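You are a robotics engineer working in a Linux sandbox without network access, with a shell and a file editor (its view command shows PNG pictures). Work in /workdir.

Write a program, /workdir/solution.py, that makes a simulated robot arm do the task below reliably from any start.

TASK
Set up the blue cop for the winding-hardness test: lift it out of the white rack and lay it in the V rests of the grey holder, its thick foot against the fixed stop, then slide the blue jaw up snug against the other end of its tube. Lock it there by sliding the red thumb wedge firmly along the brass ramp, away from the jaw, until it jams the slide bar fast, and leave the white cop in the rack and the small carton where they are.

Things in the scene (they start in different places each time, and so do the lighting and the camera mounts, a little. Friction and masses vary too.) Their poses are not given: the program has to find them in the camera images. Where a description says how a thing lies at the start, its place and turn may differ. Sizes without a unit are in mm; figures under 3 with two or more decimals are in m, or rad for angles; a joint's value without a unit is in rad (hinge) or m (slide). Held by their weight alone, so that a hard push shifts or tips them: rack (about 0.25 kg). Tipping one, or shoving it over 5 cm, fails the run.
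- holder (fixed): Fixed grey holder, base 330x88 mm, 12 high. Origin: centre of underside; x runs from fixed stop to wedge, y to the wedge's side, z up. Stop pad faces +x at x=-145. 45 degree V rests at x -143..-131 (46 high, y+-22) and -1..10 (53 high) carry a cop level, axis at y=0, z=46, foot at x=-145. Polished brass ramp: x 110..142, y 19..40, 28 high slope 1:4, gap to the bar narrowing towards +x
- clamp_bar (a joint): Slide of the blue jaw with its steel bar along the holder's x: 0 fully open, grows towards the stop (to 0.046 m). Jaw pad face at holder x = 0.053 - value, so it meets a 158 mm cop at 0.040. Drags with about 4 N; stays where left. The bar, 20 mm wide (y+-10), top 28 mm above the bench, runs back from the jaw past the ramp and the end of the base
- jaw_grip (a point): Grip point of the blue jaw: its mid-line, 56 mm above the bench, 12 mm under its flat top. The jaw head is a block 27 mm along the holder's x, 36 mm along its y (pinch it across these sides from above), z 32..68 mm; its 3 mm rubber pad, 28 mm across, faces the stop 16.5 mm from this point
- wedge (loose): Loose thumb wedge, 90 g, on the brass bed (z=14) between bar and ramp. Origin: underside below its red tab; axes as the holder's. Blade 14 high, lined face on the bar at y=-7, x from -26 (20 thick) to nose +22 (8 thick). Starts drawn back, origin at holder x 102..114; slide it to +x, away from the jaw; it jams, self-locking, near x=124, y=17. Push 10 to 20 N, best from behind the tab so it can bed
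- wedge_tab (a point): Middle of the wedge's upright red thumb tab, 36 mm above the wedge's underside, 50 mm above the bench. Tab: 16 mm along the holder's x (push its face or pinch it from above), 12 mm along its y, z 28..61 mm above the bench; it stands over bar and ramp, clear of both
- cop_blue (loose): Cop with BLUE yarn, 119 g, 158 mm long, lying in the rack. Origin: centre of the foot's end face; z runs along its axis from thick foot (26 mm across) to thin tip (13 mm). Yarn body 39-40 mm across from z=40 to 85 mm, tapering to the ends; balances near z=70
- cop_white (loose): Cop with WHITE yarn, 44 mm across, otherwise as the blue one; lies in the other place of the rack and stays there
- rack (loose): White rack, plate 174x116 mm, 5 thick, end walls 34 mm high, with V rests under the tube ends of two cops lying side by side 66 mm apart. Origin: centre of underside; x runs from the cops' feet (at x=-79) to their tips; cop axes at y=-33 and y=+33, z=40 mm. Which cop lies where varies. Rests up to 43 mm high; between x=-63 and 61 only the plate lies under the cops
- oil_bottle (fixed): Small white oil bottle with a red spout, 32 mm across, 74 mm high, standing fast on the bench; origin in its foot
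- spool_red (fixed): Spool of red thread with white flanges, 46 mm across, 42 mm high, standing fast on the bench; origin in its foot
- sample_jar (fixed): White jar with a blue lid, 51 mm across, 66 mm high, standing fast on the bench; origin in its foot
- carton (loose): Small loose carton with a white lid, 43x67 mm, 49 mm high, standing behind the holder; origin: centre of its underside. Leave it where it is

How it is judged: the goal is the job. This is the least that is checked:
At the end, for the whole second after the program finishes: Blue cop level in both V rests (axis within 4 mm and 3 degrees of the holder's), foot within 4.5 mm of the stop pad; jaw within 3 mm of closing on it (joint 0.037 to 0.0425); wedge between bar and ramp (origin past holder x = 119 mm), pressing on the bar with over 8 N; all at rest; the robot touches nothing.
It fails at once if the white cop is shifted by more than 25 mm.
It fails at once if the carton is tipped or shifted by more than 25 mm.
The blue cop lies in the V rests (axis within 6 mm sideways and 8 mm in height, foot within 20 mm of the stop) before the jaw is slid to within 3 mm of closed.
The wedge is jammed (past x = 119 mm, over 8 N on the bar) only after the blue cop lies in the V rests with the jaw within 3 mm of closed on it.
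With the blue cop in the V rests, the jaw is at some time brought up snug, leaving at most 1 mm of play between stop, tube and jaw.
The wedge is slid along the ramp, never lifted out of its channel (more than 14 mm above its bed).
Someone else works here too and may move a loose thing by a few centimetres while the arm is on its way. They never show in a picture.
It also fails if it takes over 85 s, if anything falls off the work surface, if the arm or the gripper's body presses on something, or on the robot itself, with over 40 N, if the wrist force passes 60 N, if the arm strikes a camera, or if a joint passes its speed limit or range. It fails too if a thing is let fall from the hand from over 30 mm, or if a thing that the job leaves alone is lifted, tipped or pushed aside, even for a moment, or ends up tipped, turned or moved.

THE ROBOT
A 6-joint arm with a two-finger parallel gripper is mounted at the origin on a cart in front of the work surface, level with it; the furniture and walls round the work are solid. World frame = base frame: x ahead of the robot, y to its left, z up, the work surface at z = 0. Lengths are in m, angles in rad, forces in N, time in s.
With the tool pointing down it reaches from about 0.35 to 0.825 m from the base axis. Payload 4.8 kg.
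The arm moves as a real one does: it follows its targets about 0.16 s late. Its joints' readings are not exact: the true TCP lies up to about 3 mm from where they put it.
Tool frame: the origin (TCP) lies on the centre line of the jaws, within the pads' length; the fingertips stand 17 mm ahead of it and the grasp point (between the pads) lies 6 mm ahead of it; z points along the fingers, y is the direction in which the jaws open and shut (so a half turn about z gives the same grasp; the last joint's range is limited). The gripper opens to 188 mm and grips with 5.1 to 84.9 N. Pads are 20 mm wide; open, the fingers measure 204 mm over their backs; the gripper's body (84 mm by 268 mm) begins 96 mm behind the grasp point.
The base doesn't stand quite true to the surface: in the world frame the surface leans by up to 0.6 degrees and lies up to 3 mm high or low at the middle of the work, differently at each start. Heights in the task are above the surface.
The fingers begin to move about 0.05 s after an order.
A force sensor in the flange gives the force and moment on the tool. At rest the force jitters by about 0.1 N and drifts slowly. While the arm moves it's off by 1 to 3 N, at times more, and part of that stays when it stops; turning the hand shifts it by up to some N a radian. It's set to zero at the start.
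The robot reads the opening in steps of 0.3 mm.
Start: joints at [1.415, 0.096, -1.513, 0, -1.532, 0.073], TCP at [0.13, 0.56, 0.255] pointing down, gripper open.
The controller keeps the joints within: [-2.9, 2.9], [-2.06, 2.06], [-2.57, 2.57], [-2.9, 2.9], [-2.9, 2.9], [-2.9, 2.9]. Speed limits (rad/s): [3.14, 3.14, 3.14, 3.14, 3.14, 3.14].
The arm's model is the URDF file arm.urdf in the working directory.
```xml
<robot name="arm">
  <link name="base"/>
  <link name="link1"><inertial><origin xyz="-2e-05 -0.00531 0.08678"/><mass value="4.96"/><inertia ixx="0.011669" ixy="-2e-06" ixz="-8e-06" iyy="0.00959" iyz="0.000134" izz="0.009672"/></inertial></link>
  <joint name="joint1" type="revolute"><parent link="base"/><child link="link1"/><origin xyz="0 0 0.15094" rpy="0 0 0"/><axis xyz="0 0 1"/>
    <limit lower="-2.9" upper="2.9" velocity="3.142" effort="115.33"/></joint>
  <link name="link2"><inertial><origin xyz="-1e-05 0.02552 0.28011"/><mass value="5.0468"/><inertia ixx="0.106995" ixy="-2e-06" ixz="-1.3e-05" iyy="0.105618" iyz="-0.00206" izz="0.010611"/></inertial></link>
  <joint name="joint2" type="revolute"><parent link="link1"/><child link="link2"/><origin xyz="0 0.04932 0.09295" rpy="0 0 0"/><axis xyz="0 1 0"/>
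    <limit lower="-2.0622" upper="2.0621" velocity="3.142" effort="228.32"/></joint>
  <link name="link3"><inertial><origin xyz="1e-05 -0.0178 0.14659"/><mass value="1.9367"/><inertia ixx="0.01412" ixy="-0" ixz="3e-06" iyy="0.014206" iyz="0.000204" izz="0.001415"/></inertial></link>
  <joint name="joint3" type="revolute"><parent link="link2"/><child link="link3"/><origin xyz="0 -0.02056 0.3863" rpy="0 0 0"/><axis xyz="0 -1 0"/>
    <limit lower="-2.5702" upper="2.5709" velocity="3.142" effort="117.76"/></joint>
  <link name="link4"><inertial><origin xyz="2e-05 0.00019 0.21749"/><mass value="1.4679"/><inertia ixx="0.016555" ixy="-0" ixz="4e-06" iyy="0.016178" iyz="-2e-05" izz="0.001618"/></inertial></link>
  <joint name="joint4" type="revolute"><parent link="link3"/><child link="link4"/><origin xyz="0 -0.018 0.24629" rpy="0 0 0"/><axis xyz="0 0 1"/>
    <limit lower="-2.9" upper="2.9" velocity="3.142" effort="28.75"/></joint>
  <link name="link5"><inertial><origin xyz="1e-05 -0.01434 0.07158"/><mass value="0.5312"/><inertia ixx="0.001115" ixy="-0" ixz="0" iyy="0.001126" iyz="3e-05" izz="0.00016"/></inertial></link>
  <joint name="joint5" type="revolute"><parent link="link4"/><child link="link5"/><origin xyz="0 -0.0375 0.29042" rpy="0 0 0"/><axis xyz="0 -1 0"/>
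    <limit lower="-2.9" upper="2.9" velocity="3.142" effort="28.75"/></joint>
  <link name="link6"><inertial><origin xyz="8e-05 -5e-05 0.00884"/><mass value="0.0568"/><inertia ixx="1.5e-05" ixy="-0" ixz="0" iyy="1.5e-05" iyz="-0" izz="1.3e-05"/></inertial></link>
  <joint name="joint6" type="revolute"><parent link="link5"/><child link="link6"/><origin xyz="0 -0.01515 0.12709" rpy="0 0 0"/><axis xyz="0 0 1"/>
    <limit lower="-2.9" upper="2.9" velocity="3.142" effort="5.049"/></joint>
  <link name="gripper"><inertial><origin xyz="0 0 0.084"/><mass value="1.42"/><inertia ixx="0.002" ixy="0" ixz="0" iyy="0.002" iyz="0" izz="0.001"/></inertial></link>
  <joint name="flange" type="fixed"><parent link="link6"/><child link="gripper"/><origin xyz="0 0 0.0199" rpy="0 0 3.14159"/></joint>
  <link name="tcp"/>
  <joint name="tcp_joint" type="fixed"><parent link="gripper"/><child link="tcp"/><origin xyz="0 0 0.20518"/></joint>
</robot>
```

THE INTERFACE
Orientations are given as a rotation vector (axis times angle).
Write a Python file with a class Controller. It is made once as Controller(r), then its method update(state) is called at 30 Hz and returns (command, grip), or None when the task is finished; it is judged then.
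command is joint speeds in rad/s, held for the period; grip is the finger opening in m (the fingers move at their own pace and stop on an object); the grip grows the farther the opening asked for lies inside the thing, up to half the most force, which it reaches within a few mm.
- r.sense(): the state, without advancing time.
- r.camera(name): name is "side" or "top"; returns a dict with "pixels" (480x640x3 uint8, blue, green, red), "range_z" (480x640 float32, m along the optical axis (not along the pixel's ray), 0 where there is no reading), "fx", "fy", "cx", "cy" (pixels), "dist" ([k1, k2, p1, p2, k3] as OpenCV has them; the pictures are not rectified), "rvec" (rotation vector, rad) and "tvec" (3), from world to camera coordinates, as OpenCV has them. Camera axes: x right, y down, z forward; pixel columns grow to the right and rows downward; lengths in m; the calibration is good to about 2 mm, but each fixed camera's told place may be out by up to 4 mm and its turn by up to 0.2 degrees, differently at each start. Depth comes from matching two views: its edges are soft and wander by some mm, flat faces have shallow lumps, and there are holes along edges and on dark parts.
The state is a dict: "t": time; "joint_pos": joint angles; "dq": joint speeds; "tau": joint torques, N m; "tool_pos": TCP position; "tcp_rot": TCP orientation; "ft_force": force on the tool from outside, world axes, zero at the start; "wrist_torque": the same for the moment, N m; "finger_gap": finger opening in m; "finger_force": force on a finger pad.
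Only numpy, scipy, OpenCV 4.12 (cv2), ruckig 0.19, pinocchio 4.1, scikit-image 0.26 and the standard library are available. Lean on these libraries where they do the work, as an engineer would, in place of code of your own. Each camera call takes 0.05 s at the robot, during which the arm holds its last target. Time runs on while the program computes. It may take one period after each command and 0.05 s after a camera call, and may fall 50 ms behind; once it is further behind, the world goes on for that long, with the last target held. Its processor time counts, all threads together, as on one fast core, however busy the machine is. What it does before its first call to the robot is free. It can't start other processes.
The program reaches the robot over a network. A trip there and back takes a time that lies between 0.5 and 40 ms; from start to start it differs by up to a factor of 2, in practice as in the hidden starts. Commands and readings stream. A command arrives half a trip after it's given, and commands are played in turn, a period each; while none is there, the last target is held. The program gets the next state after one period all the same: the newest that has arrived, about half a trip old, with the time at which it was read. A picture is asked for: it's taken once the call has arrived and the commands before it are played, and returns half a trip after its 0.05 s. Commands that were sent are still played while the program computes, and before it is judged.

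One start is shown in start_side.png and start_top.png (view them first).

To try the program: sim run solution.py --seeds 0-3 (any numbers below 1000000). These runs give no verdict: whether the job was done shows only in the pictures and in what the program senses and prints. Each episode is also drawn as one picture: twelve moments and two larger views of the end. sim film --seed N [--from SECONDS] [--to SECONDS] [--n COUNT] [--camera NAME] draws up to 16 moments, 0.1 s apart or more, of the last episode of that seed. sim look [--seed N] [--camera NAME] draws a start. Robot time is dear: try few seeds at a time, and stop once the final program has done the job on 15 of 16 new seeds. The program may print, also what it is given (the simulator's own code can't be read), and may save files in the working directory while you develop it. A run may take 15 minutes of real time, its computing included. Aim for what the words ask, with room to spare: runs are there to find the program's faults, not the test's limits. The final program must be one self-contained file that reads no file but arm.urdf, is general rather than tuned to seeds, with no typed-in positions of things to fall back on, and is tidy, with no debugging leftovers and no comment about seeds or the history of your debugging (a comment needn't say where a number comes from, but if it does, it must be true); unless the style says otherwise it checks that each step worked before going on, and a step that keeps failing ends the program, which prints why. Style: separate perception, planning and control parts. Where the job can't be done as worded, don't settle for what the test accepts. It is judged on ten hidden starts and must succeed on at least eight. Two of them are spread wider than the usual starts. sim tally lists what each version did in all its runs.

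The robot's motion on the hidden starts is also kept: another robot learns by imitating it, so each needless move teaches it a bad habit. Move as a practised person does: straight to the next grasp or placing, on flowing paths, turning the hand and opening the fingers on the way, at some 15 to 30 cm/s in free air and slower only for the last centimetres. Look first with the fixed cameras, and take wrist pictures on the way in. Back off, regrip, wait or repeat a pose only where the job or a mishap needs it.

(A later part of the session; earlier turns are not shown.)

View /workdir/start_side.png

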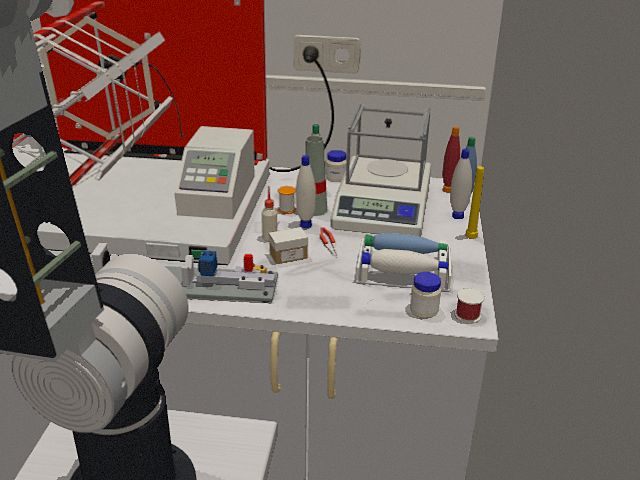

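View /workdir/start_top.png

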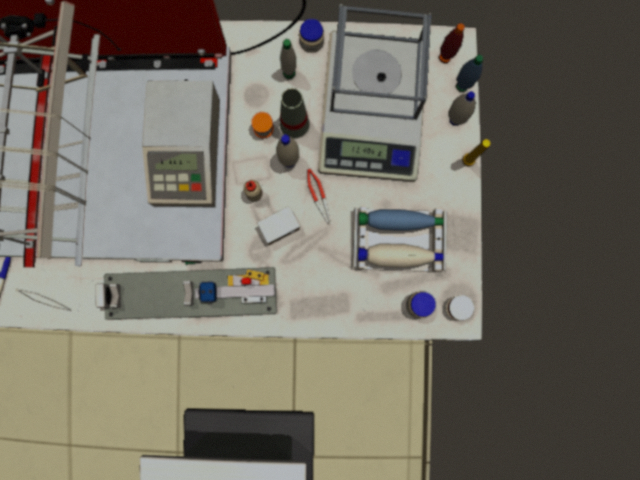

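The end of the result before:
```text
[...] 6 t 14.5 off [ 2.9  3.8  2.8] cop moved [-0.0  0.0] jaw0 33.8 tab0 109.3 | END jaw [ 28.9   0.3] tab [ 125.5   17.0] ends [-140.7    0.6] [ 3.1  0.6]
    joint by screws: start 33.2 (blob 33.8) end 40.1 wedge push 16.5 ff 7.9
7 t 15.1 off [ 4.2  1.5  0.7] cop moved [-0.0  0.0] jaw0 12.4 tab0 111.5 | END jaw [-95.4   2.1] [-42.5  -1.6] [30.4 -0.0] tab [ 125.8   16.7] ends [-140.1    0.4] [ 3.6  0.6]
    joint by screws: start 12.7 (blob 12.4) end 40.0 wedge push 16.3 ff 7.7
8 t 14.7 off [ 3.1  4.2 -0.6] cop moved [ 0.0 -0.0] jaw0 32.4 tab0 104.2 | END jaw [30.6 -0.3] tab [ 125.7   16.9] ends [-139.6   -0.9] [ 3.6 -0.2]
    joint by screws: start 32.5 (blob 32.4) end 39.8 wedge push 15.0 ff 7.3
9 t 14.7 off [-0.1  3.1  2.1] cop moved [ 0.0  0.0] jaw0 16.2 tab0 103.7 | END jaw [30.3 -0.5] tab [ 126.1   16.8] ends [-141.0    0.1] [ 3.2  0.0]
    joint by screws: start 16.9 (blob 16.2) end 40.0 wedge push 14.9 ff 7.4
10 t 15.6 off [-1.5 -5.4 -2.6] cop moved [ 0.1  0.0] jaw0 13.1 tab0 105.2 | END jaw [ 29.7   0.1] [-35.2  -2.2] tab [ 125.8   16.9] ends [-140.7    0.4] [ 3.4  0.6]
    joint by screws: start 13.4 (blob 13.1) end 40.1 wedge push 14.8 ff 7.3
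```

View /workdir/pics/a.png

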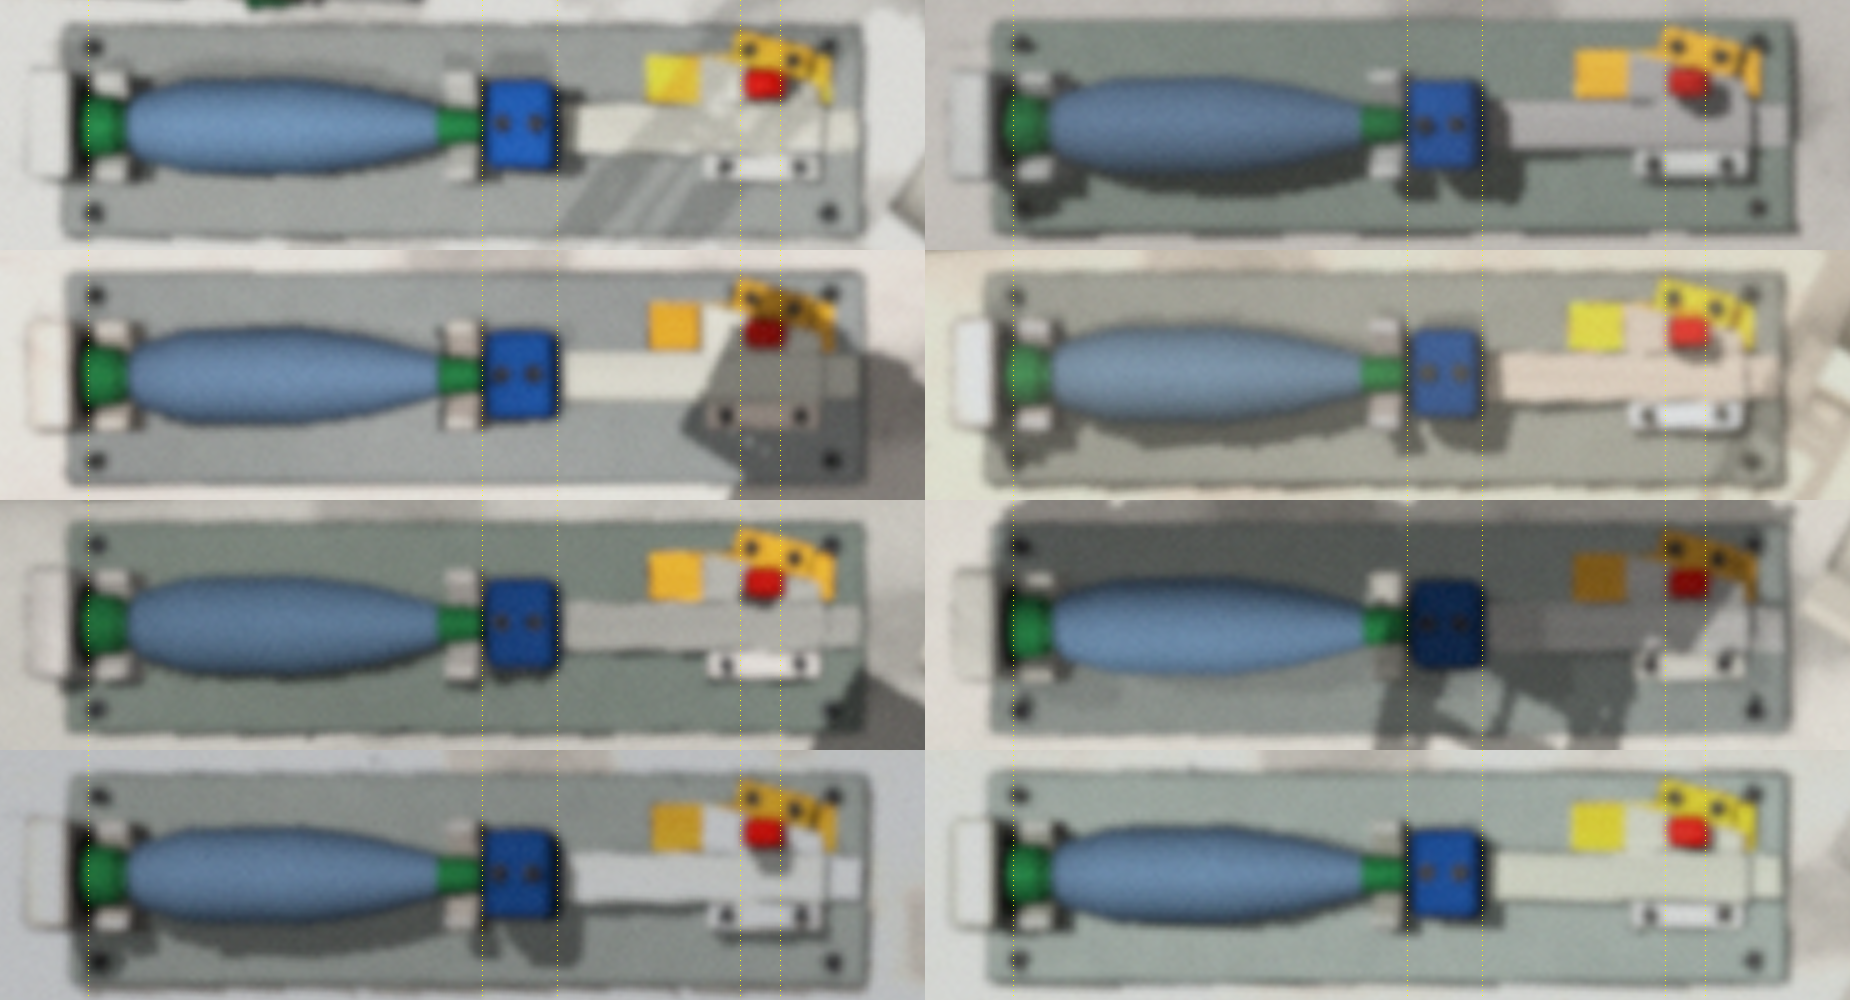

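```bash
cd /workdir; cat > dev/st.py <<'E'
import sys,os; sys.path.insert(0,'/workdir'); os.chdir('/workdir')
import pickle,numpy as np,cv2, solution as S
np.set_printoptions(suppress=True,linewidth=220,precision=1,floatmode='fixed',sign=' ')
ims=[]
for n in range(int(sys.argv[1]),int(sys.argv[-1])+1):
    d=pickle.load(open('data/r%03d.pkl'%n,'rb')); log=d['log']; H=S.Holder(**d['holder']).shifted(d['offset']); C=S.Frame(**d['cop']).shifted(d['offset'])
    P=np.array([H.local(l['pos']) for l in log])*1e3; T=np.array([H.local(l['tgt'][:3]) for l in log])*1e3; F=np.array([l['F']@H.axes for l in log]); ph=np.array([l['ph'] for l in log]); raw=np.array([l['raw'] for l in log])
    I=lambda s:np.nonzero([p.startswith(s) for p in ph])[0]
    g=I('pick_cop/close_in/pinch'); lay=I('lay'); 
    if not len(I('jam')): print(n,'incomplete'); continue
    de=[i for i in lay if 55<P[i,2]<86 and P[i,0]<-50]; pr=I('lay_cop/ease_off')
    pk=I('pick_cop/close_in'); CL=np.array([C.local(l['pos']) for l in log])*1e3; low=[i for i in pk if CL[i,2]<33]
    jaw=I('close_jaw/push'); w=I('jam_wedge/push')
    sd=[p for p in d['pics'] if p[0]=='side']; v=S.View(sd[0][2]); B=S.Bench(v,v.cloud(4)); a,b=S.find_cop(v,B),S.find_cop(S.View(sd[1][2]),B)
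    print(n,'yaw %.0f'%np.degrees(S.wrap(C.heading-H.heading)),'pre',CL[g[0]+4],'lat<%.1f'%abs(CL[low,1]).max(),'grasp',CL[lay[2]],'Fg %.1f'%np.linalg.norm(raw[g[0]:lay[4]]-raw[g[0]+3],axis=1).max(),'| desc dx',np.array([(P-T)[de,0].min(),(P-T)[de,0].max()]),'seat',P[pr[0],1:],'stop %.1f'%(P[pr[-1],0]+76-CL[lay[2],0]),'Fl %.0f'%np.linalg.norm(F[pr[0]:lay[-1]],axis=1).max(),
      '| jaw',P[jaw[-1]]-(53,-6,51),'wedge',P[w[-1]]-(106,17,51),'side',a and b and (b.origin-a.origin)[:2]*1e3)
    tops=[p[2]['pixels'] for p in d['pics'] if p[0]=='top']; ims.append(np.hstack([tops[0],tops[-1]])[:, :][130:360].reshape(230,2,640,3)[:,:,190:500].reshape(230,-1,3))
while len(ims)%3: ims.append(ims[0]*0)
cv2.imwrite('pics/b.png',np.vstack([np.hstack(ims[i:i+3]) for i in range(0,len(ims),3)]))
E
python dev/st.py 1 10; sim tally | tail -4
```

View /workdir/pics/b.png

```text
1 yaw 4 pre [ 1.0 -2.0  2.4] lat<2.1 grasp [ 0.2 -0.7  1.3] Fg 1.6 | desc dx [ 0.6  1.1] seat [-0.7 47.1] stop -0.7 Fl 10 | jaw [-2.1 -2.6 -4.2] wedge [ 0.0 -2.2 -3.0] side [-0.6 -0.1]
2 yaw 10 pre [ 0.7 -0.5  0.6] lat<0.6 grasp [ 0.4  0.1 -0.3] Fg 2.0 | desc dx [-1.4 -0.0] seat [-1.5 47.3] stop -0.7 Fl 14 | jaw [ 0.7 -0.8 -2.6] wedge [ 2.0  0.0 -1.5] side [-0.8  0.1]
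3 yaw -9 pre [-0.4 -0.1  2.7] lat<0.6 grasp [-0.4  0.3  1.7] Fg 2.0 | desc dx [-0.4 -0.3] seat [-0.8 48.3] stop -0.7 Fl 10 | jaw [ 1.1 -0.1 -1.3] wedge [ 3.2 -1.1  0.1] side [-0.5 -1.9]
4 yaw 2 pre [ 1.4  1.4  3.9] lat<2.1 grasp [ 0.2 -0.4  3.1] Fg 1.4 | desc dx [-2.0 -0.5] seat [-0.6 49.5] stop 0.5 Fl 12 | jaw [-0.2 -0.0 -0.2] wedge [ 1.9 -0.2  0.8] side [-0.7 -0.8]
5 yaw 5 pre [-1.7  0.5  2.7] lat<1.4 grasp [-1.5  0.4  1.6] Fg 1.6 | desc dx [ 0.5  0.6] seat [-0.6 48.2] stop -0.2 Fl 11 | jaw [-2.2 -1.8 -2.7] wedge [-0.1 -1.3 -1.3] side [-0.9  0.1]
6 yaw -14 pre [ 1.7  1.8  3.7] lat<2.9 grasp [ 0.2 -0.0  2.8] Fg 2.3 | desc dx [ 0.7  0.8] seat [  1.0  51.4] stop -0.6 Fl 9 | jaw [-3.5 -0.7 -1.7] wedge [-1.4 -1.0 -0.7] side [-0.1  0.1]
7 yaw 11 pre [ 1.2 -0.5  2.8] lat<0.5 grasp [ 0.8  0.6  1.7] Fg 2.6 | desc dx [ 0.0  0.5] seat [  1.0  49.1] stop -0.9 Fl 10 | jaw [-0.1 -1.5 -2.5] wedge [ 2.0 -1.7 -0.6] side [-0.4  0.1]
8 yaw 2 pre [-0.8  0.1  2.8] lat<1.5 grasp [-1.1  0.6  1.7] Fg 2.5 | desc dx [ 0.0  0.5] seat [-0.9 48.9] stop -1.2 Fl 11 | jaw [ 0.3 -1.6 -2.0] wedge [ 2.1 -2.0 -0.7] side [-0.1 -0.0]
9 yaw -3 pre [ 0.5 -0.7  2.7] lat<0.9 grasp [ 0.5 -0.4  1.5] Fg 1.7 | desc dx [ 0.1  0.6] seat [-1.2 48.3] stop -0.3 Fl 10 | jaw [-1.1 -1.7 -2.2] wedge [ 0.9 -1.9 -0.6] side [ 0.0 -0.0]
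10 yaw -5 pre [ 1.3  0.1  0.6] lat<0.7 grasp [ 0.3  0.2 -0.5] Fg 1.2 | desc dx [ 0.9  1.0] seat [-0.5 46.7] stop -0.4 Fl 13 | jaw [ 0.0 -2.4 -3.3] wedge [ 1.7 -2.4 -1.4] side [-0.8 -0.1]
version 5, dev/run.py: 1 runs, on seeds 2; peak wrist force 16 N, highest fall 0 mm, largest shift of a thing to be left alone 0 mm
version 6, dev/run.py: 2 runs, on seeds 0-1; peak wrist force 20 N, highest fall 0 mm, largest shift of a thing to be left alone 4 mm
version 7, dev/run.py: 8 runs, on seeds 100-107; peak wrist force 16 N, highest fall 0 mm, largest shift of a thing to be left alone 4 mm
The program as it stands hasn't run.
```

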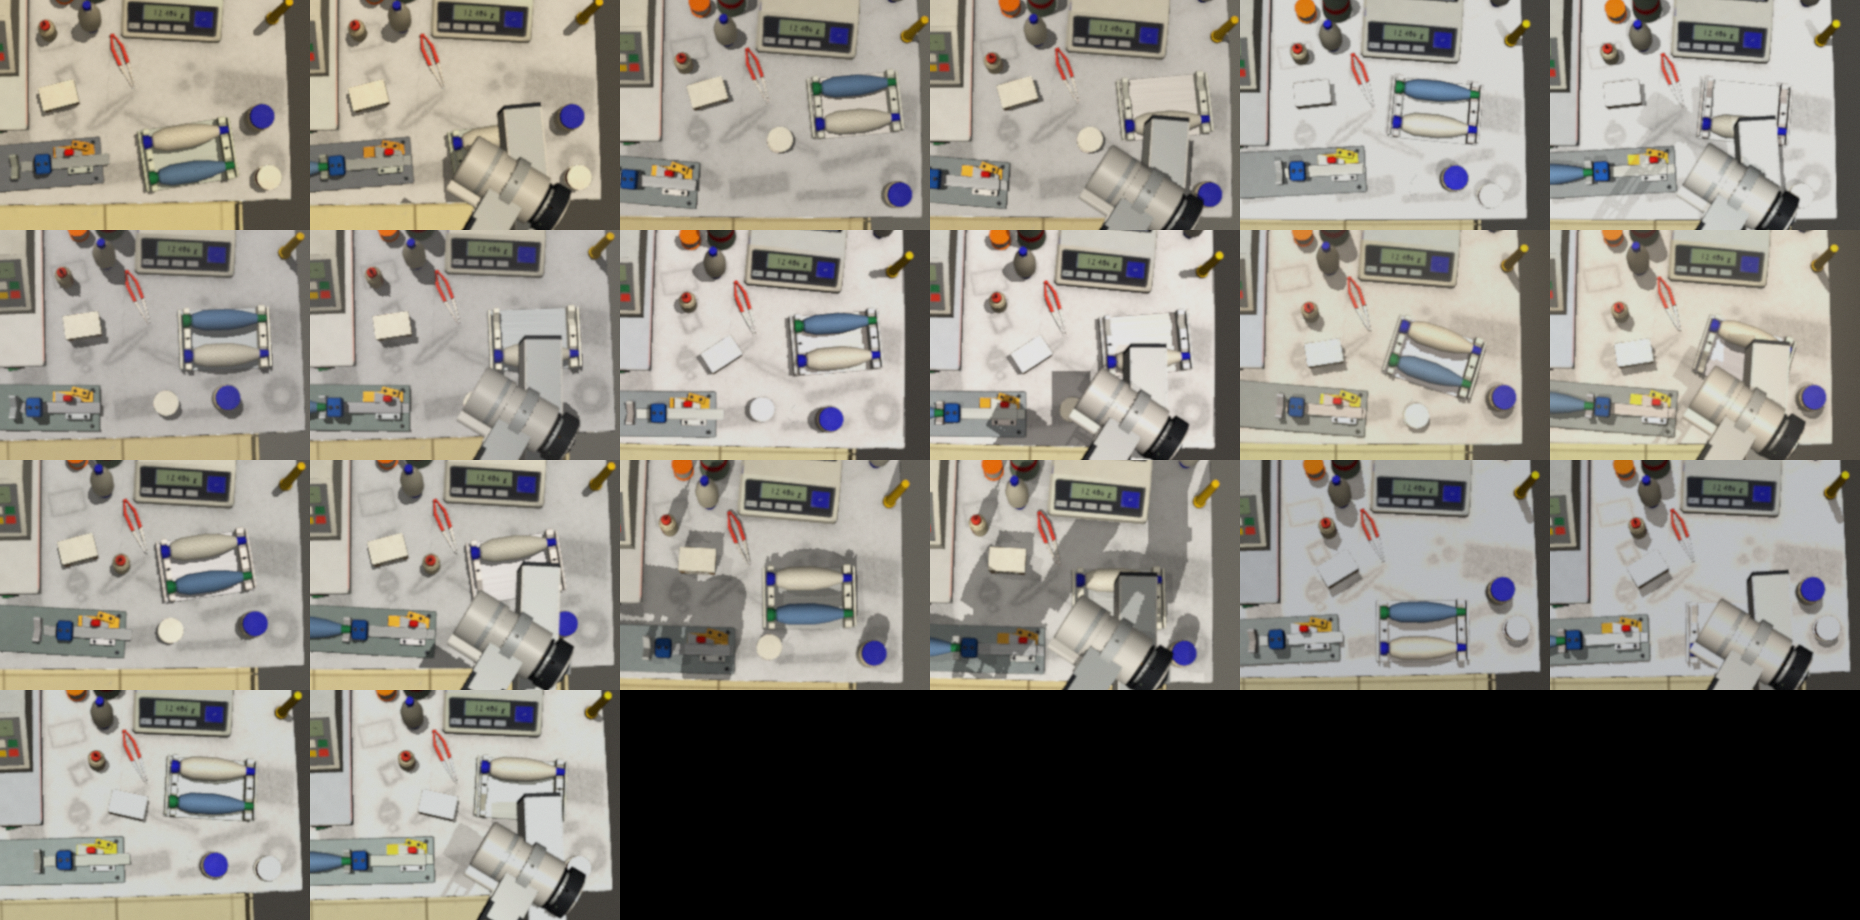

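```bash
cd /workdir; cat > dev/df.py <<'E'
import sys,os; sys.path.insert(0,'/workdir'); os.chdir('/workdir')
import pickle,numpy as np,cv2, solution as S
np.set_printoptions(suppress=True,linewidth=220,precision=1,floatmode='fixed',sign=' ')
ims=[]
for n in range(int(sys.argv[1]),int(sys.argv[-1])+1):
    d=pickle.load(open('data/r%03d.pkl'%n,'rb')); C=S.Frame(**d['cop']); out=[]
    for cam in('top','side'):
        sd=[S.View(p[2]) for p in d['pics'] if p[0]==cam]; B=S.Bench(sd[0],sd[0].cloud(4))
        f=lambda v:[p for p,a in S.find_blobs(v,B,B.tints(v)[0],.3,.042,(8,200)) if abs(abs(C.local(p)[1])-.066)<.02 and abs(C.local(p)[0])<.1]
        a,b=f(sd[0]),f(sd[-1])
        out+=[cam]+[((q-p)@C.axes)[:2]*1e3 for p in a for q in b if np.linalg.norm(p-q)<.02]
    log=d['log']; C=C.shifted(d['offset']); k=[i for i,l in enumerate(log) if l['ph'].startswith('lay')][0]
    P=np.array([C.local(l['pos']) for l in log[k:k+25]])*1e3; P-=P[2]
    print(n,*out,'| lift',*[np.array([np.interp(z,P[:,2],P[:,j]) for j in(0,1)]) for z in(1,3,6,12,20)])
    g=lambda v:cv2.cvtColor(v.pixels,cv2.COLOR_BGR2GRAY)[190:320,220:480]
    ims.append(cv2.resize(np.dstack([g(sd[0]),g(sd[0]),g(sd[-1])]),None,fx=2.4,fy=2.4))
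while len(ims)%3: ims.append(ims[0]*0)
cv2.imwrite('pics/b.png',np.vstack([np.hstack(ims[i:i+3]) for i in range(0,len(ims),3)]))
E
python dev/df.py 0 10
```

View /workdir/pics/b.png

```text
0 top [-0.1  0.1] side [-0.1  0.1] [-0.1 -0.0] | lift [-0.2 -0.3] [-0.6 -1.4] [-0.8 -2.2] [-1.1 -3.2] [-0.9 -3.3]
1 top [-0.4 -2.1] side [-0.5 -2.9] [-0.2 -2.4] | lift [-2.8 -2.5] [-3.7 -3.9] [-4.2 -4.8] [-4.5 -5.3] [-4.3 -4.8]
2 top [-1.1 -3.3] [-0.9 -3.3] side [ 0.0  0.0] [-1.1 -3.6] [-0.7 -2.7] | lift [-3.1 -3.1] [-3.9 -4.0] [-4.1 -4.3] [-4.2 -4.5] [-3.9 -4.1]
3 top [-0.5 -3.3] [-0.6 -3.5] side [-0.9 -3.0] [-0.6 -3.3] | lift [-1.3 -3.8] [-1.6 -5.0] [-1.8 -5.8] [-2.0 -6.5] [-2.0 -6.2]
4 top [-0.1 -0.2] [-0.0 -0.0] side [-0.2  0.6] [-0.3  0.1] | lift [-1.0 -0.1] [-1.2 -0.4] [-1.4 -0.6] [-1.5 -0.8] [-1.4 -0.6]
5 top [-0.4 -2.2] [-0.5 -1.9] side [-0.5 -2.6] [-0.6 -2.3] | lift [-2.2 -2.9] [-2.9 -3.9] [-3.2 -4.5] [-3.3 -4.8] [-3.0 -4.2]
6 top [-0.1  1.9] side [-0.4  2.5] [-0.1  1.4] | lift [-0.9 -0.2] [-1.0 -0.6] [-1.1 -0.9] [-1.1 -1.3] [-1.2 -1.3]
7 top [-0.6 -3.0] [-0.5 -2.4] side [-0.5 -2.1] [-0.9 -3.3] | lift [-2.9 -2.6] [-3.8 -3.8] [-4.3 -4.5] [-4.7 -5.2] [-4.5 -4.8]
8 top [-0.4 -2.4] side [-0.7 -0.9] [-0.9 -3.0] | lift [-2.4 -3.2] [-3.3 -4.6] [-3.8 -5.5] [-3.9 -6.0] [-3.4 -5.6]
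9 top side [-0.5 -2.3] [-0.5 -3.1] | lift [-1.9 -3.0] [-2.7 -4.6] [-3.2 -5.8] [-3.5 -6.5] [-3.1 -5.1]
10 top [-0.1 -0.8] [-0.3 -0.5] side [-0.1 -0.9] [-0.1 -1.3] | lift [-1.5 -1.8] [-2.1 -3.3] [-2.5 -4.5] [-2.9 -5.5] [-2.6 -4.6]
```

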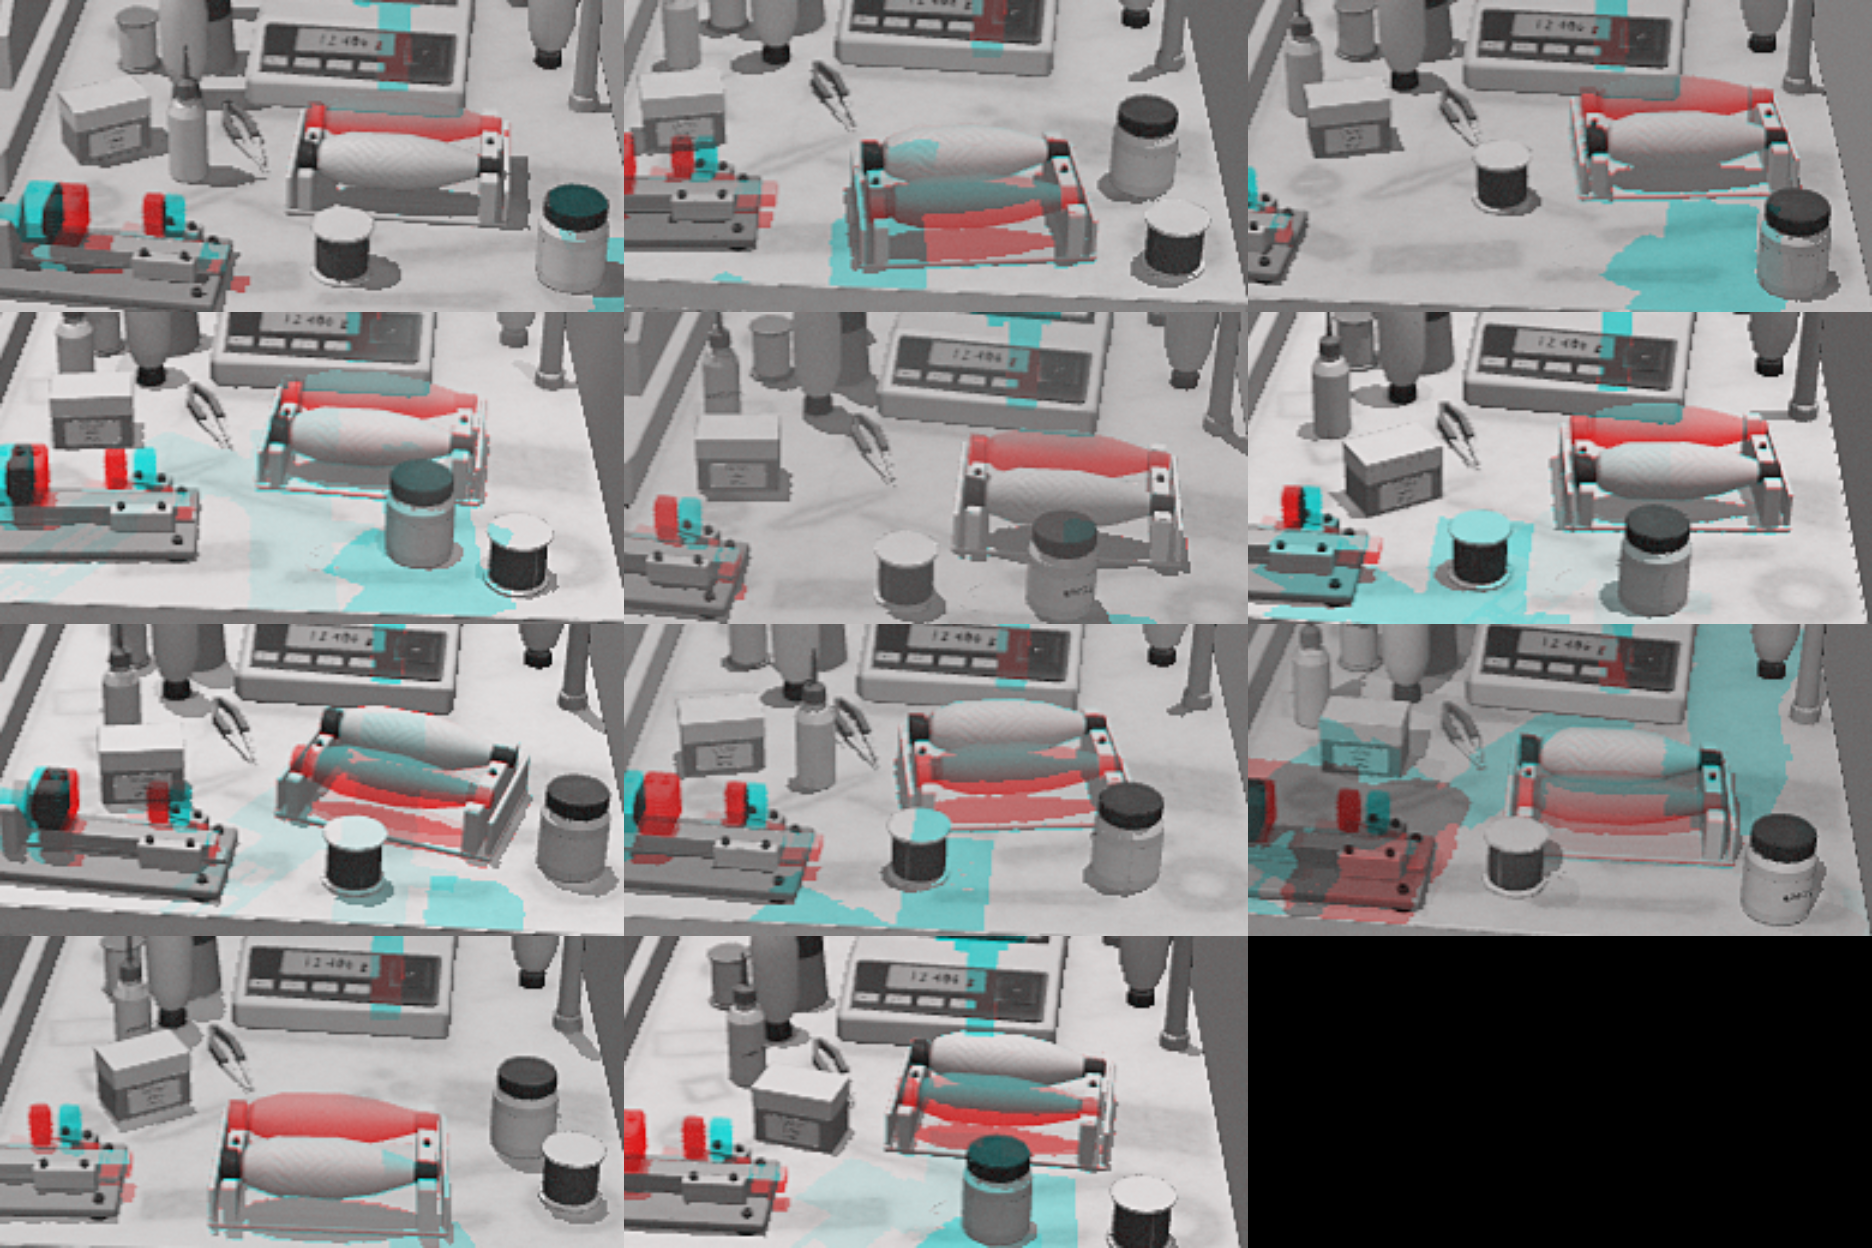

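```bash
cd /workdir; cat > dev/j2.py <<'E'
import sys,os; sys.path.insert(0,'/workdir'); os.chdir('/workdir')
import pickle,numpy as np, solution as S
np.set_printoptions(suppress=True,linewidth=200,precision=1,floatmode='fixed',sign=' ')
K=S.Kinematics()
for n in sys.argv[1:]:
  d=pickle.load(open('data/r%03d.pkl'%int(n),'rb')); log=d['log']; k=[i for i,l in enumerate(log) if l['ph'].startswith('lay')][0]; q0=K.solve(log[k-1]['tgt'],log[k]['q']); C=S.Frame(**d['cop']).shifted(d['offset'])
  for l in log[k-3:k+20]:
    J=[1,2,4]
    print('%.2f'%l['t'],'cmd',(K.solve(l['tgt'],l['q'])-q0)[J]*1e3,'meas',(l['q']-q0)[J]*1e3,'tau',(l['tau']-log[k]['tau'])[J],'trim',l['trim'][J]*1e3,'pos',C.local(l['pos'])*1e3,'F',(l['raw']-log[k]['raw'])@C.axes)
E
python dev/j2.py 3 4
```

```text
5.17 cmd [-0.0 -0.0  0.0] meas [-2.9 -0.1 -2.0] tau [-0.2  0.5  0.1] trim [ 2.7 -1.1  3.0] pos [-0.4 -0.1  1.9] F [ 0.2 -0.9 -0.7]
5.20 cmd [-0.0 -0.0  0.0] meas [-2.8 -0.2 -1.6] tau [-0.1  0.4  0.2] trim [ 2.7 -1.1  3.0] pos [-0.4 -0.0  1.8] F [-0.1 -0.7 -0.5]
5.23 cmd [-0.0  0.0 -0.0] meas [-2.7 -0.4 -1.3] tau [-0.0  0.4  0.2] trim [ 2.7 -1.1  3.0] pos [-0.4  0.0  1.7] F [-0.5 -2.0  0.1]
5.27 cmd [-1.0  0.8 -1.8] meas [-2.6 -0.2 -0.5] tau [ 0.0  0.0  0.0] trim [ 2.7 -1.1  3.0] pos [-0.3  0.4  1.7] F [ 0.0  0.0  0.0]
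5.30 cmd [-2.0  1.7 -3.6] meas [-2.6 -0.3 -0.6] tau [ 0.5 -0.1 -0.0] trim [ 2.7 -1.1  3.0] pos [-0.4  0.3  1.7] F [-0.3  0.2 -0.0]
5.33 cmd [-2.9  2.5 -5.5] meas [-2.6 -0.3 -0.5] tau [-0.5  0.2 -0.2] trim [ 2.7 -1.1  3.0] pos [-0.4  0.3  1.7] F [-0.3 -0.1 -0.1]
5.37 cmd [-4.8  4.2 -9.0] meas [-2.6 -0.3 -0.5] tau [-2.5  0.9 -0.6] trim [ 2.7 -1.1  3.0] pos [-0.4  0.3  1.7] F [-0.1 -0.2 -0.1]
5.40 cmd [ -7.3   6.5 -13.8] meas [-2.6 -0.3 -0.5] tau [-5.2  1.9 -1.0] trim [ 2.7 -1.1  3.0] pos [-0.4  0.3  1.7] F [-0.2 -0.1 -0.3]
5.43 cmd [-10.4   9.4 -19.8] meas [-2.6 -0.3 -0.5] tau [-9.5  3.5 -1.7] trim [ 2.7 -1.1  3.0] pos [-0.4  0.3  1.7] F [-0.1 -0.1 -0.0]
5.47 cmd [-13.9  13.0 -27.0] meas [-2.6 -0.2 -1.0] tau [-15.7   6.1  -2.2] trim [ 2.7 -1.1  3.0] pos [-0.5  0.2  1.7] F [ 0.2  1.6 -0.7]
5.50 cmd [-18.0  17.2 -35.2] meas [-2.7 -0.1 -3.2] tau [-24.3   9.8  -2.2] trim [ 2.7 -1.1  3.0] pos [-0.7 -0.5  1.8] F [ 0.4  1.7 -0.7]
5.53 cmd [-22.4  22.2 -44.6] meas [-2.8 -0.1 -7.3] tau [-28.3  12.1  -2.0] trim [ 2.7 -1.1  3.0] pos [-1.2 -1.8  1.9] F [-0.2  0.6 -2.4]
5.57 cmd [-27.2  27.9 -55.2] meas [ -3.7   0.3 -13.5] tau [-31.8  15.1  -1.4] trim [ 2.7 -1.1  3.0] pos [-1.8 -3.5  2.7] F [-0.7 -0.1 -4.0]
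5.60 cmd [-32.4  34.5 -66.9] meas [ -5.7   2.1 -21.3] tau [-32.7  16.0  -1.3] trim [ 2.7 -1.1  3.0] pos [-2.1 -4.9  5.1] F [ 0.3 -1.5 -4.8]
5.63 cmd [-37.8  42.0 -79.8] meas [ -9.0   5.5 -30.9] tau [-31.4  15.3  -1.4] trim [ 2.7 -1.1  3.0] pos [-2.3 -5.8  9.1] F [ 0.1 -2.4 -4.1]
5.67 cmd [-43.1  50.0 -93.1] meas [-13.3  10.3 -41.2] tau [-29.6  14.4  -1.4] trim [ 2.7 -1.1  3.0] pos [-2.5 -6.2 14.5] F [-0.5 -2.5 -2.2]
5.70 cmd [ -47.9   57.8 -105.8] meas [-18.2  15.9 -51.3] tau [-28.5  13.9  -1.2] trim [ 2.7 -1.1  3.0] pos [-2.4 -5.9 20.8] F [-2.2 -3.0 -1.6]
5.73 cmd [ -52.9   64.7 -117.6] meas [-23.5  22.2 -60.2] tau [-27.9  13.6  -1.4] trim [ 2.7 -1.1  3.0] pos [-2.1 -4.9 27.7] F [-2.0 -1.8 -2.6]
5.77 cmd [ -58.5   69.9 -128.4] meas [-29.0  29.1 -68.9] tau [-26.3  13.0  -1.4] trim [ 2.7 -1.1  3.0] pos [-1.7 -3.7 35.1] F [-1.3 -2.1 -1.7]
5.80 cmd [ -64.8   73.3 -138.1] meas [-34.4  36.4 -77.7] tau [-25.6  12.4  -1.4] trim [ 2.7 -1.1  3.0] pos [-1.3 -2.3 42.6] F [ 0.8 -1.5 -2.0]
5.83 cmd [ -71.8   74.6 -146.5] meas [-39.7  43.4 -85.9] tau [-25.5  12.3  -1.4] trim [ 2.7 -1.1  3.0] pos [-0.9 -0.9 49.9] F [-0.6 -1.9 -1.7]
5.87 cmd [ -79.5   73.9 -153.5] meas [-44.9  50.3 -95.1] tau [-26.4  11.3  -1.9] trim [ 2.7 -1.1  3.0] pos [-0.6 -0.1 57.1] F [-1.6  0.6 -0.2]
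5.90 cmd [ -87.8   71.2 -159.1] meas [ -50.5   56.0 -106.5] tau [-25.1  11.8  -1.4] trim [ 2.7 -1.1  3.0] pos [-0.8 -0.6 64.0] F [-0.6 -1.8 -1.4]
5.19 cmd [-0.0 -0.0  0.0] meas [-2.7  3.1 -1.0] tau [-0.4 -0.1 -0.1] trim [ 2.4 -4.0  3.5] pos [ 1.4  1.4  3.4] F [ 0.8  0.6  0.0]
5.22 cmd [-0.0 -0.0  0.0] meas [-2.6  3.0 -0.7] tau [-0.3 -0.1 -0.1] trim [ 2.4 -4.0  3.5] pos [ 1.4  1.4  3.3] F [ 0.9  1.1 -0.1]
5.26 cmd [-0.0 -0.0  0.0] meas [-2.5  2.9 -3.5] tau [-0.2 -0.2 -0.0] trim [ 2.4 -4.0  3.5] pos [ 1.0  0.4  3.2] F [ 1.6  1.1 -0.8]
5.29 cmd [-1.1  0.9 -2.0] meas [-2.5  2.8 -6.2] tau [ 0.0  0.0  0.0] trim [ 2.4 -4.0  3.5] pos [ 0.5 -0.5  3.1] F [ 0.0  0.0  0.0]
5.33 cmd [-2.2  1.8 -4.0] meas [-2.4  2.8 -6.3] tau [-0.1 -0.2 -0.1] trim [ 2.4 -4.0  3.5] pos [ 0.3 -0.4  3.1] F [ 1.2  0.2  0.3]
5.36 cmd [-3.3  2.7 -5.9] meas [-2.5  2.8 -6.5] tau [-1.1  0.0 -0.0] trim [ 2.4 -4.0  3.5] pos [ 0.2 -0.4  3.1] F [ 0.8  0.5  0.4]
5.39 cmd [-4.9  4.1 -9.0] meas [-2.5  2.8 -6.6] tau [-3.4  0.9 -0.1] trim [ 2.4 -4.0  3.5] pos [ 0.1 -0.4  3.1] F [ 0.7  0.3  0.6]
5.42 cmd [ -7.5   6.4 -13.8] meas [-2.5  2.8 -6.8] tau [-6.5  2.0 -0.2] trim [ 2.4 -4.0  3.5] pos [-0.1 -0.4  3.1] F [ 0.8  0.3  0.8]
5.46 cmd [-10.7   9.3 -19.9] meas [-2.5  2.8 -6.8] tau [-10.7   3.7  -0.6] trim [ 2.4 -4.0  3.5] pos [-0.1 -0.4  3.1] F [ 0.9 -0.1  0.7]
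5.49 cmd [-14.3  12.7 -27.1] meas [-2.5  2.7 -6.8] tau [-17.1   6.3  -1.4] trim [ 2.4 -4.0  3.5] pos [-0.2 -0.4  3.1] F [ 1.2 -0.1  0.7]
5.53 cmd [-18.5  16.9 -35.3] meas [-2.4  2.8 -7.2] tau [-25.9   9.9  -1.8] trim [ 2.4 -4.0  3.5] pos [-0.3 -0.4  3.1] F [ 0.9  0.9  0.4]
5.56 cmd [-23.1  21.7 -44.8] meas [-2.7  2.6 -7.3] tau [-29.0  13.0  -1.8] trim [ 2.4 -4.0  3.5] pos [-0.5 -0.4  3.1] F [ 0.7  0.4 -1.4]
5.59 cmd [-28.1  27.3 -55.4] meas [-3.6  3.3 -9.5] tau [-32.7  15.1  -1.8] trim [ 2.4 -4.0  3.5] pos [-0.8 -0.5  4.1] F [ 2.0 -0.1 -3.4]
5.62 cmd [-33.4  33.7 -67.2] meas [ -6.0   5.4 -15.3] tau [-32.4  15.0  -1.7] trim [ 2.4 -4.0  3.5] pos [-1.1 -0.9  6.8] F [ 2.0  0.4 -2.9]
5.66 cmd [-39.0  41.0 -80.0] meas [ -9.7   9.1 -23.7] tau [-30.4  14.1  -1.7] trim [ 2.4 -4.0  3.5] pos [-1.3 -1.2 11.2] F [ 0.7 -0.1 -1.8]
5.69 cmd [-44.4  48.8 -93.2] meas [-14.2  13.8 -33.4] tau [-28.9  13.4  -1.7] trim [ 2.4 -4.0  3.5] pos [-1.3 -1.2 16.7] F [ 0.0  0.9 -0.6]
5.72 cmd [ -49.4   56.4 -105.8] meas [-19.2  19.3 -43.5] tau [-28.1  13.1  -1.6] trim [ 2.4 -4.0  3.5] pos [-1.2 -1.0 22.9] F [ 0.4  0.9 -1.1]
5.76 cmd [ -54.5   63.0 -117.5] meas [-24.6  25.4 -53.8] tau [-27.5  13.0  -1.6] trim [ 2.4 -4.0  3.5] pos [-1.1 -0.6 29.7] F [-0.4 -0.0 -1.6]
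5.79 cmd [ -60.4   67.7 -128.1] meas [-30.1  32.1 -64.4] tau [-26.3  12.4  -1.7] trim [ 2.4 -4.0  3.5] pos [-0.8 -0.0 36.9] F [-0.7  0.3 -1.3]
5.83 cmd [ -67.1   70.4 -137.5] meas [-35.7  39.1 -75.5] tau [-25.5  11.8  -1.7] trim [ 2.4 -4.0  3.5] pos [-0.6  0.4 44.3] F [-0.1  1.4 -1.1]
5.86 cmd [ -74.6   71.0 -145.5] meas [-41.1  45.9 -86.5] tau [-25.4  11.6  -1.8] trim [ 2.4 -4.0  3.5] pos [-0.5  0.7 51.5] F [ 0.1  0.0 -0.4]
5.89 cmd [ -82.7   69.6 -152.3] meas [-46.6  52.2 -97.1] tau [-25.6  11.5  -1.8] trim [ 2.4 -4.0  3.5] pos [-0.5  0.9 58.6] F [ 1.6  0.5  0.9]
5.92 cmd [ -91.8   66.1 -157.9] meas [ -52.3   57.6 -106.9] tau [-25.6  11.4  -1.7] trim [ 2.4 -4.0  3.5] pos [-0.8  1.1 65.3] F [ 1.6  1.7  0.1]
```

```bash
cd /workdir; cat > dev/id.py <<'E'
import sys,os; sys.path.insert(0,'/workdir'); os.chdir('/workdir')
import pickle,numpy as np, solution as S
from scipy.signal import savgol_filter as sg
np.set_printoptions(suppress=True,linewidth=200,precision=1,floatmode='fixed',sign=' ')
K=S.Kinematics()
for n in range(1,11):
  log=pickle.load(open('data/r%03d.pkl'%n,'rb'))['log']; t=np.array([l['t'] for l in log]); q=np.array([l['q'] for l in log]); c=np.array([K.solve(l['tgt'],l['q'])+l['trim'] for l in log])
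  free=np.array([l['ph'].endswith('follow') for l in log]); gaps=t[1:][np.diff(t)>.045]
  ok=free&np.array([not np.any((x-gaps>-.3)&(x-gaps<.5)) for x in t])&(t>1); ok&=np.roll(free,10); ok[:15]=False
  v=sg(q,7,3,1,1/30,axis=0); out=[]
  for j in range(6):
    m=ok&(abs(v[:,j])>.04); i=np.nonzero(m)[0]
    if len(i)<20: out.append(np.nan); continue
    A=np.c_[[c[i-k,j]-c[i-6,j] for k in(3,9,12)]].T; A=np.c_[-np.sign(v[i,j]),np.ones(len(i)),A]
    x=np.linalg.lstsq(A,q[i,j]-c[i-6,j],rcond=None)[0]; out.append(x[0]*1e3)
  print(n,np.array(out))
E
python dev/id.py
```

```text
1 [ 0.5  2.4  3.1  nan  4.8  0.7]
2 [ 0.6  1.8  2.2  nan  2.6  0.5]
3 [ 0.8  2.6  2.1  nan  2.6  1.6]
4 [ 1.9  2.1  2.4  nan  1.7  1.0]
5 [ 1.6  2.5  2.7  nan  2.3  0.6]
6 [ 1.5  2.0  2.3  nan  4.5  1.8]
7 [ 1.0  2.2  3.0  nan  4.0  0.5]
8 [ 0.9  2.1  2.3  nan  3.0  0.5]
9 [ 1.1  2.0  3.0  nan  3.0  1.3]
10 [ 1.2  2.2  2.1  nan  3.1  1.1]
```

```bash
cd /workdir; cat > dev/id.py <<'E'
import sys,os; sys.path.insert(0,'/workdir'); os.chdir('/workdir')
import pickle,numpy as np, solution as S
from scipy.signal import savgol_filter as sg
np.set_printoptions(suppress=True,linewidth=200,precision=1,floatmode='fixed',sign=' ')
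K=S.Kinematics(); R=[]
for n in range(1,11):
  log=pickle.load(open('data/r%03d.pkl'%n,'rb'))['log']; t=np.array([l['t'] for l in log]); q=np.array([l['q'] for l in log]); c=np.array([K.solve(l['tgt'],l['q'])+l['trim'] for l in log])
  free=np.array([l['ph'].endswith('follow') for l in log]); gaps=t[1:][np.diff(t)>.045]
  ok=free&np.array([not np.any((x-gaps>-.3)&(x-gaps<.6)) for x in t])&(t>1); ok&=np.roll(free,10); ok[:15]=False
  v=sg(q,7,3,1,1/30,axis=0); out=[]
  for j in (0,1,2,4,5):
    i=np.nonzero(ok&(abs(v[:,j])>.03))[0]; ks=np.array([2,4,8,11,15])
    A=np.c_[[c[i-k,j]-c[i-6,j] for k in ks]].T; A=np.c_[-np.sign(v[i,j]),np.ones(len(i)),A]
    x=np.linalg.lstsq(A,q[i,j]-c[i-6,j],rcond=None)[0]; out.append((x[0]*1e3,(6+x[2:]@(ks-6))/30*1e3,np.std(A@x-(q[i,j]-c[i-6,j]))*1e3))
  out=np.array(out); R.append(out); print(n,'b',out[:,0],'lag',out[:,1],'res',out[:,2])
print(np.mean(R,0).T)
E
python dev/id.py
```

```text
1 b [ 0.3  2.6  3.5  4.4  0.6] lag [ 194.4  194.8  194.8  183.6  188.9] res [ 2.3  1.2  1.5  2.2  1.9]
2 b [ 0.7  2.4  2.3  3.1  0.6] lag [ 187.7  187.7  193.7  179.4  180.4] res [ 2.1  2.1  1.5  2.3  1.3]
3 b [ 0.7  2.9  2.1  2.1  1.7] lag [ 187.9  185.0  193.5  186.8  180.5] res [ 2.6  1.7  1.7  3.4  1.1]
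4 b [ 1.8  2.4  2.6  2.0  1.0] lag [ 184.4  186.2  192.5  191.1  180.4] res [ 2.0  2.1  2.5  3.1  1.3]
5 b [ 1.0  2.8  2.9  2.3  0.6] lag [ 192.9  185.2  192.0  182.8  181.4] res [ 2.6  1.7  1.8  2.8  1.3]
6 b [ 1.6  2.3  2.8  3.6  1.8] lag [ 183.9  185.7  187.2  186.6  180.4] res [ 2.3  1.6  2.2  3.0  0.9]
7 b [ 1.0  2.4  3.2  4.1  0.6] lag [ 185.4  186.2  188.6  179.9  180.8] res [ 2.5  1.5  1.7  3.2  1.3]
8 b [ 0.5  2.5  2.6  3.0  0.6] lag [ 190.8  185.3  190.0  180.0  181.4] res [ 3.1  1.5  1.5  2.7  1.1]
9 b [ 1.1  2.3  3.1  3.0  1.2] lag [ 185.3  186.4  186.5  183.7  180.8] res [ 2.3  1.4  1.7  2.7  1.1]
10 b [ 1.2  2.6  2.9  3.0  1.2] lag [ 184.8  185.8  190.3  189.1  181.5] res [ 2.4  1.7  1.6  3.1  0.7]
[[   1.0    2.5    2.8    3.0    1.0]
 [ 187.8  186.8  190.9  184.3  181.7]
 [   2.4    1.7    1.8    2.9    1.2]]
```

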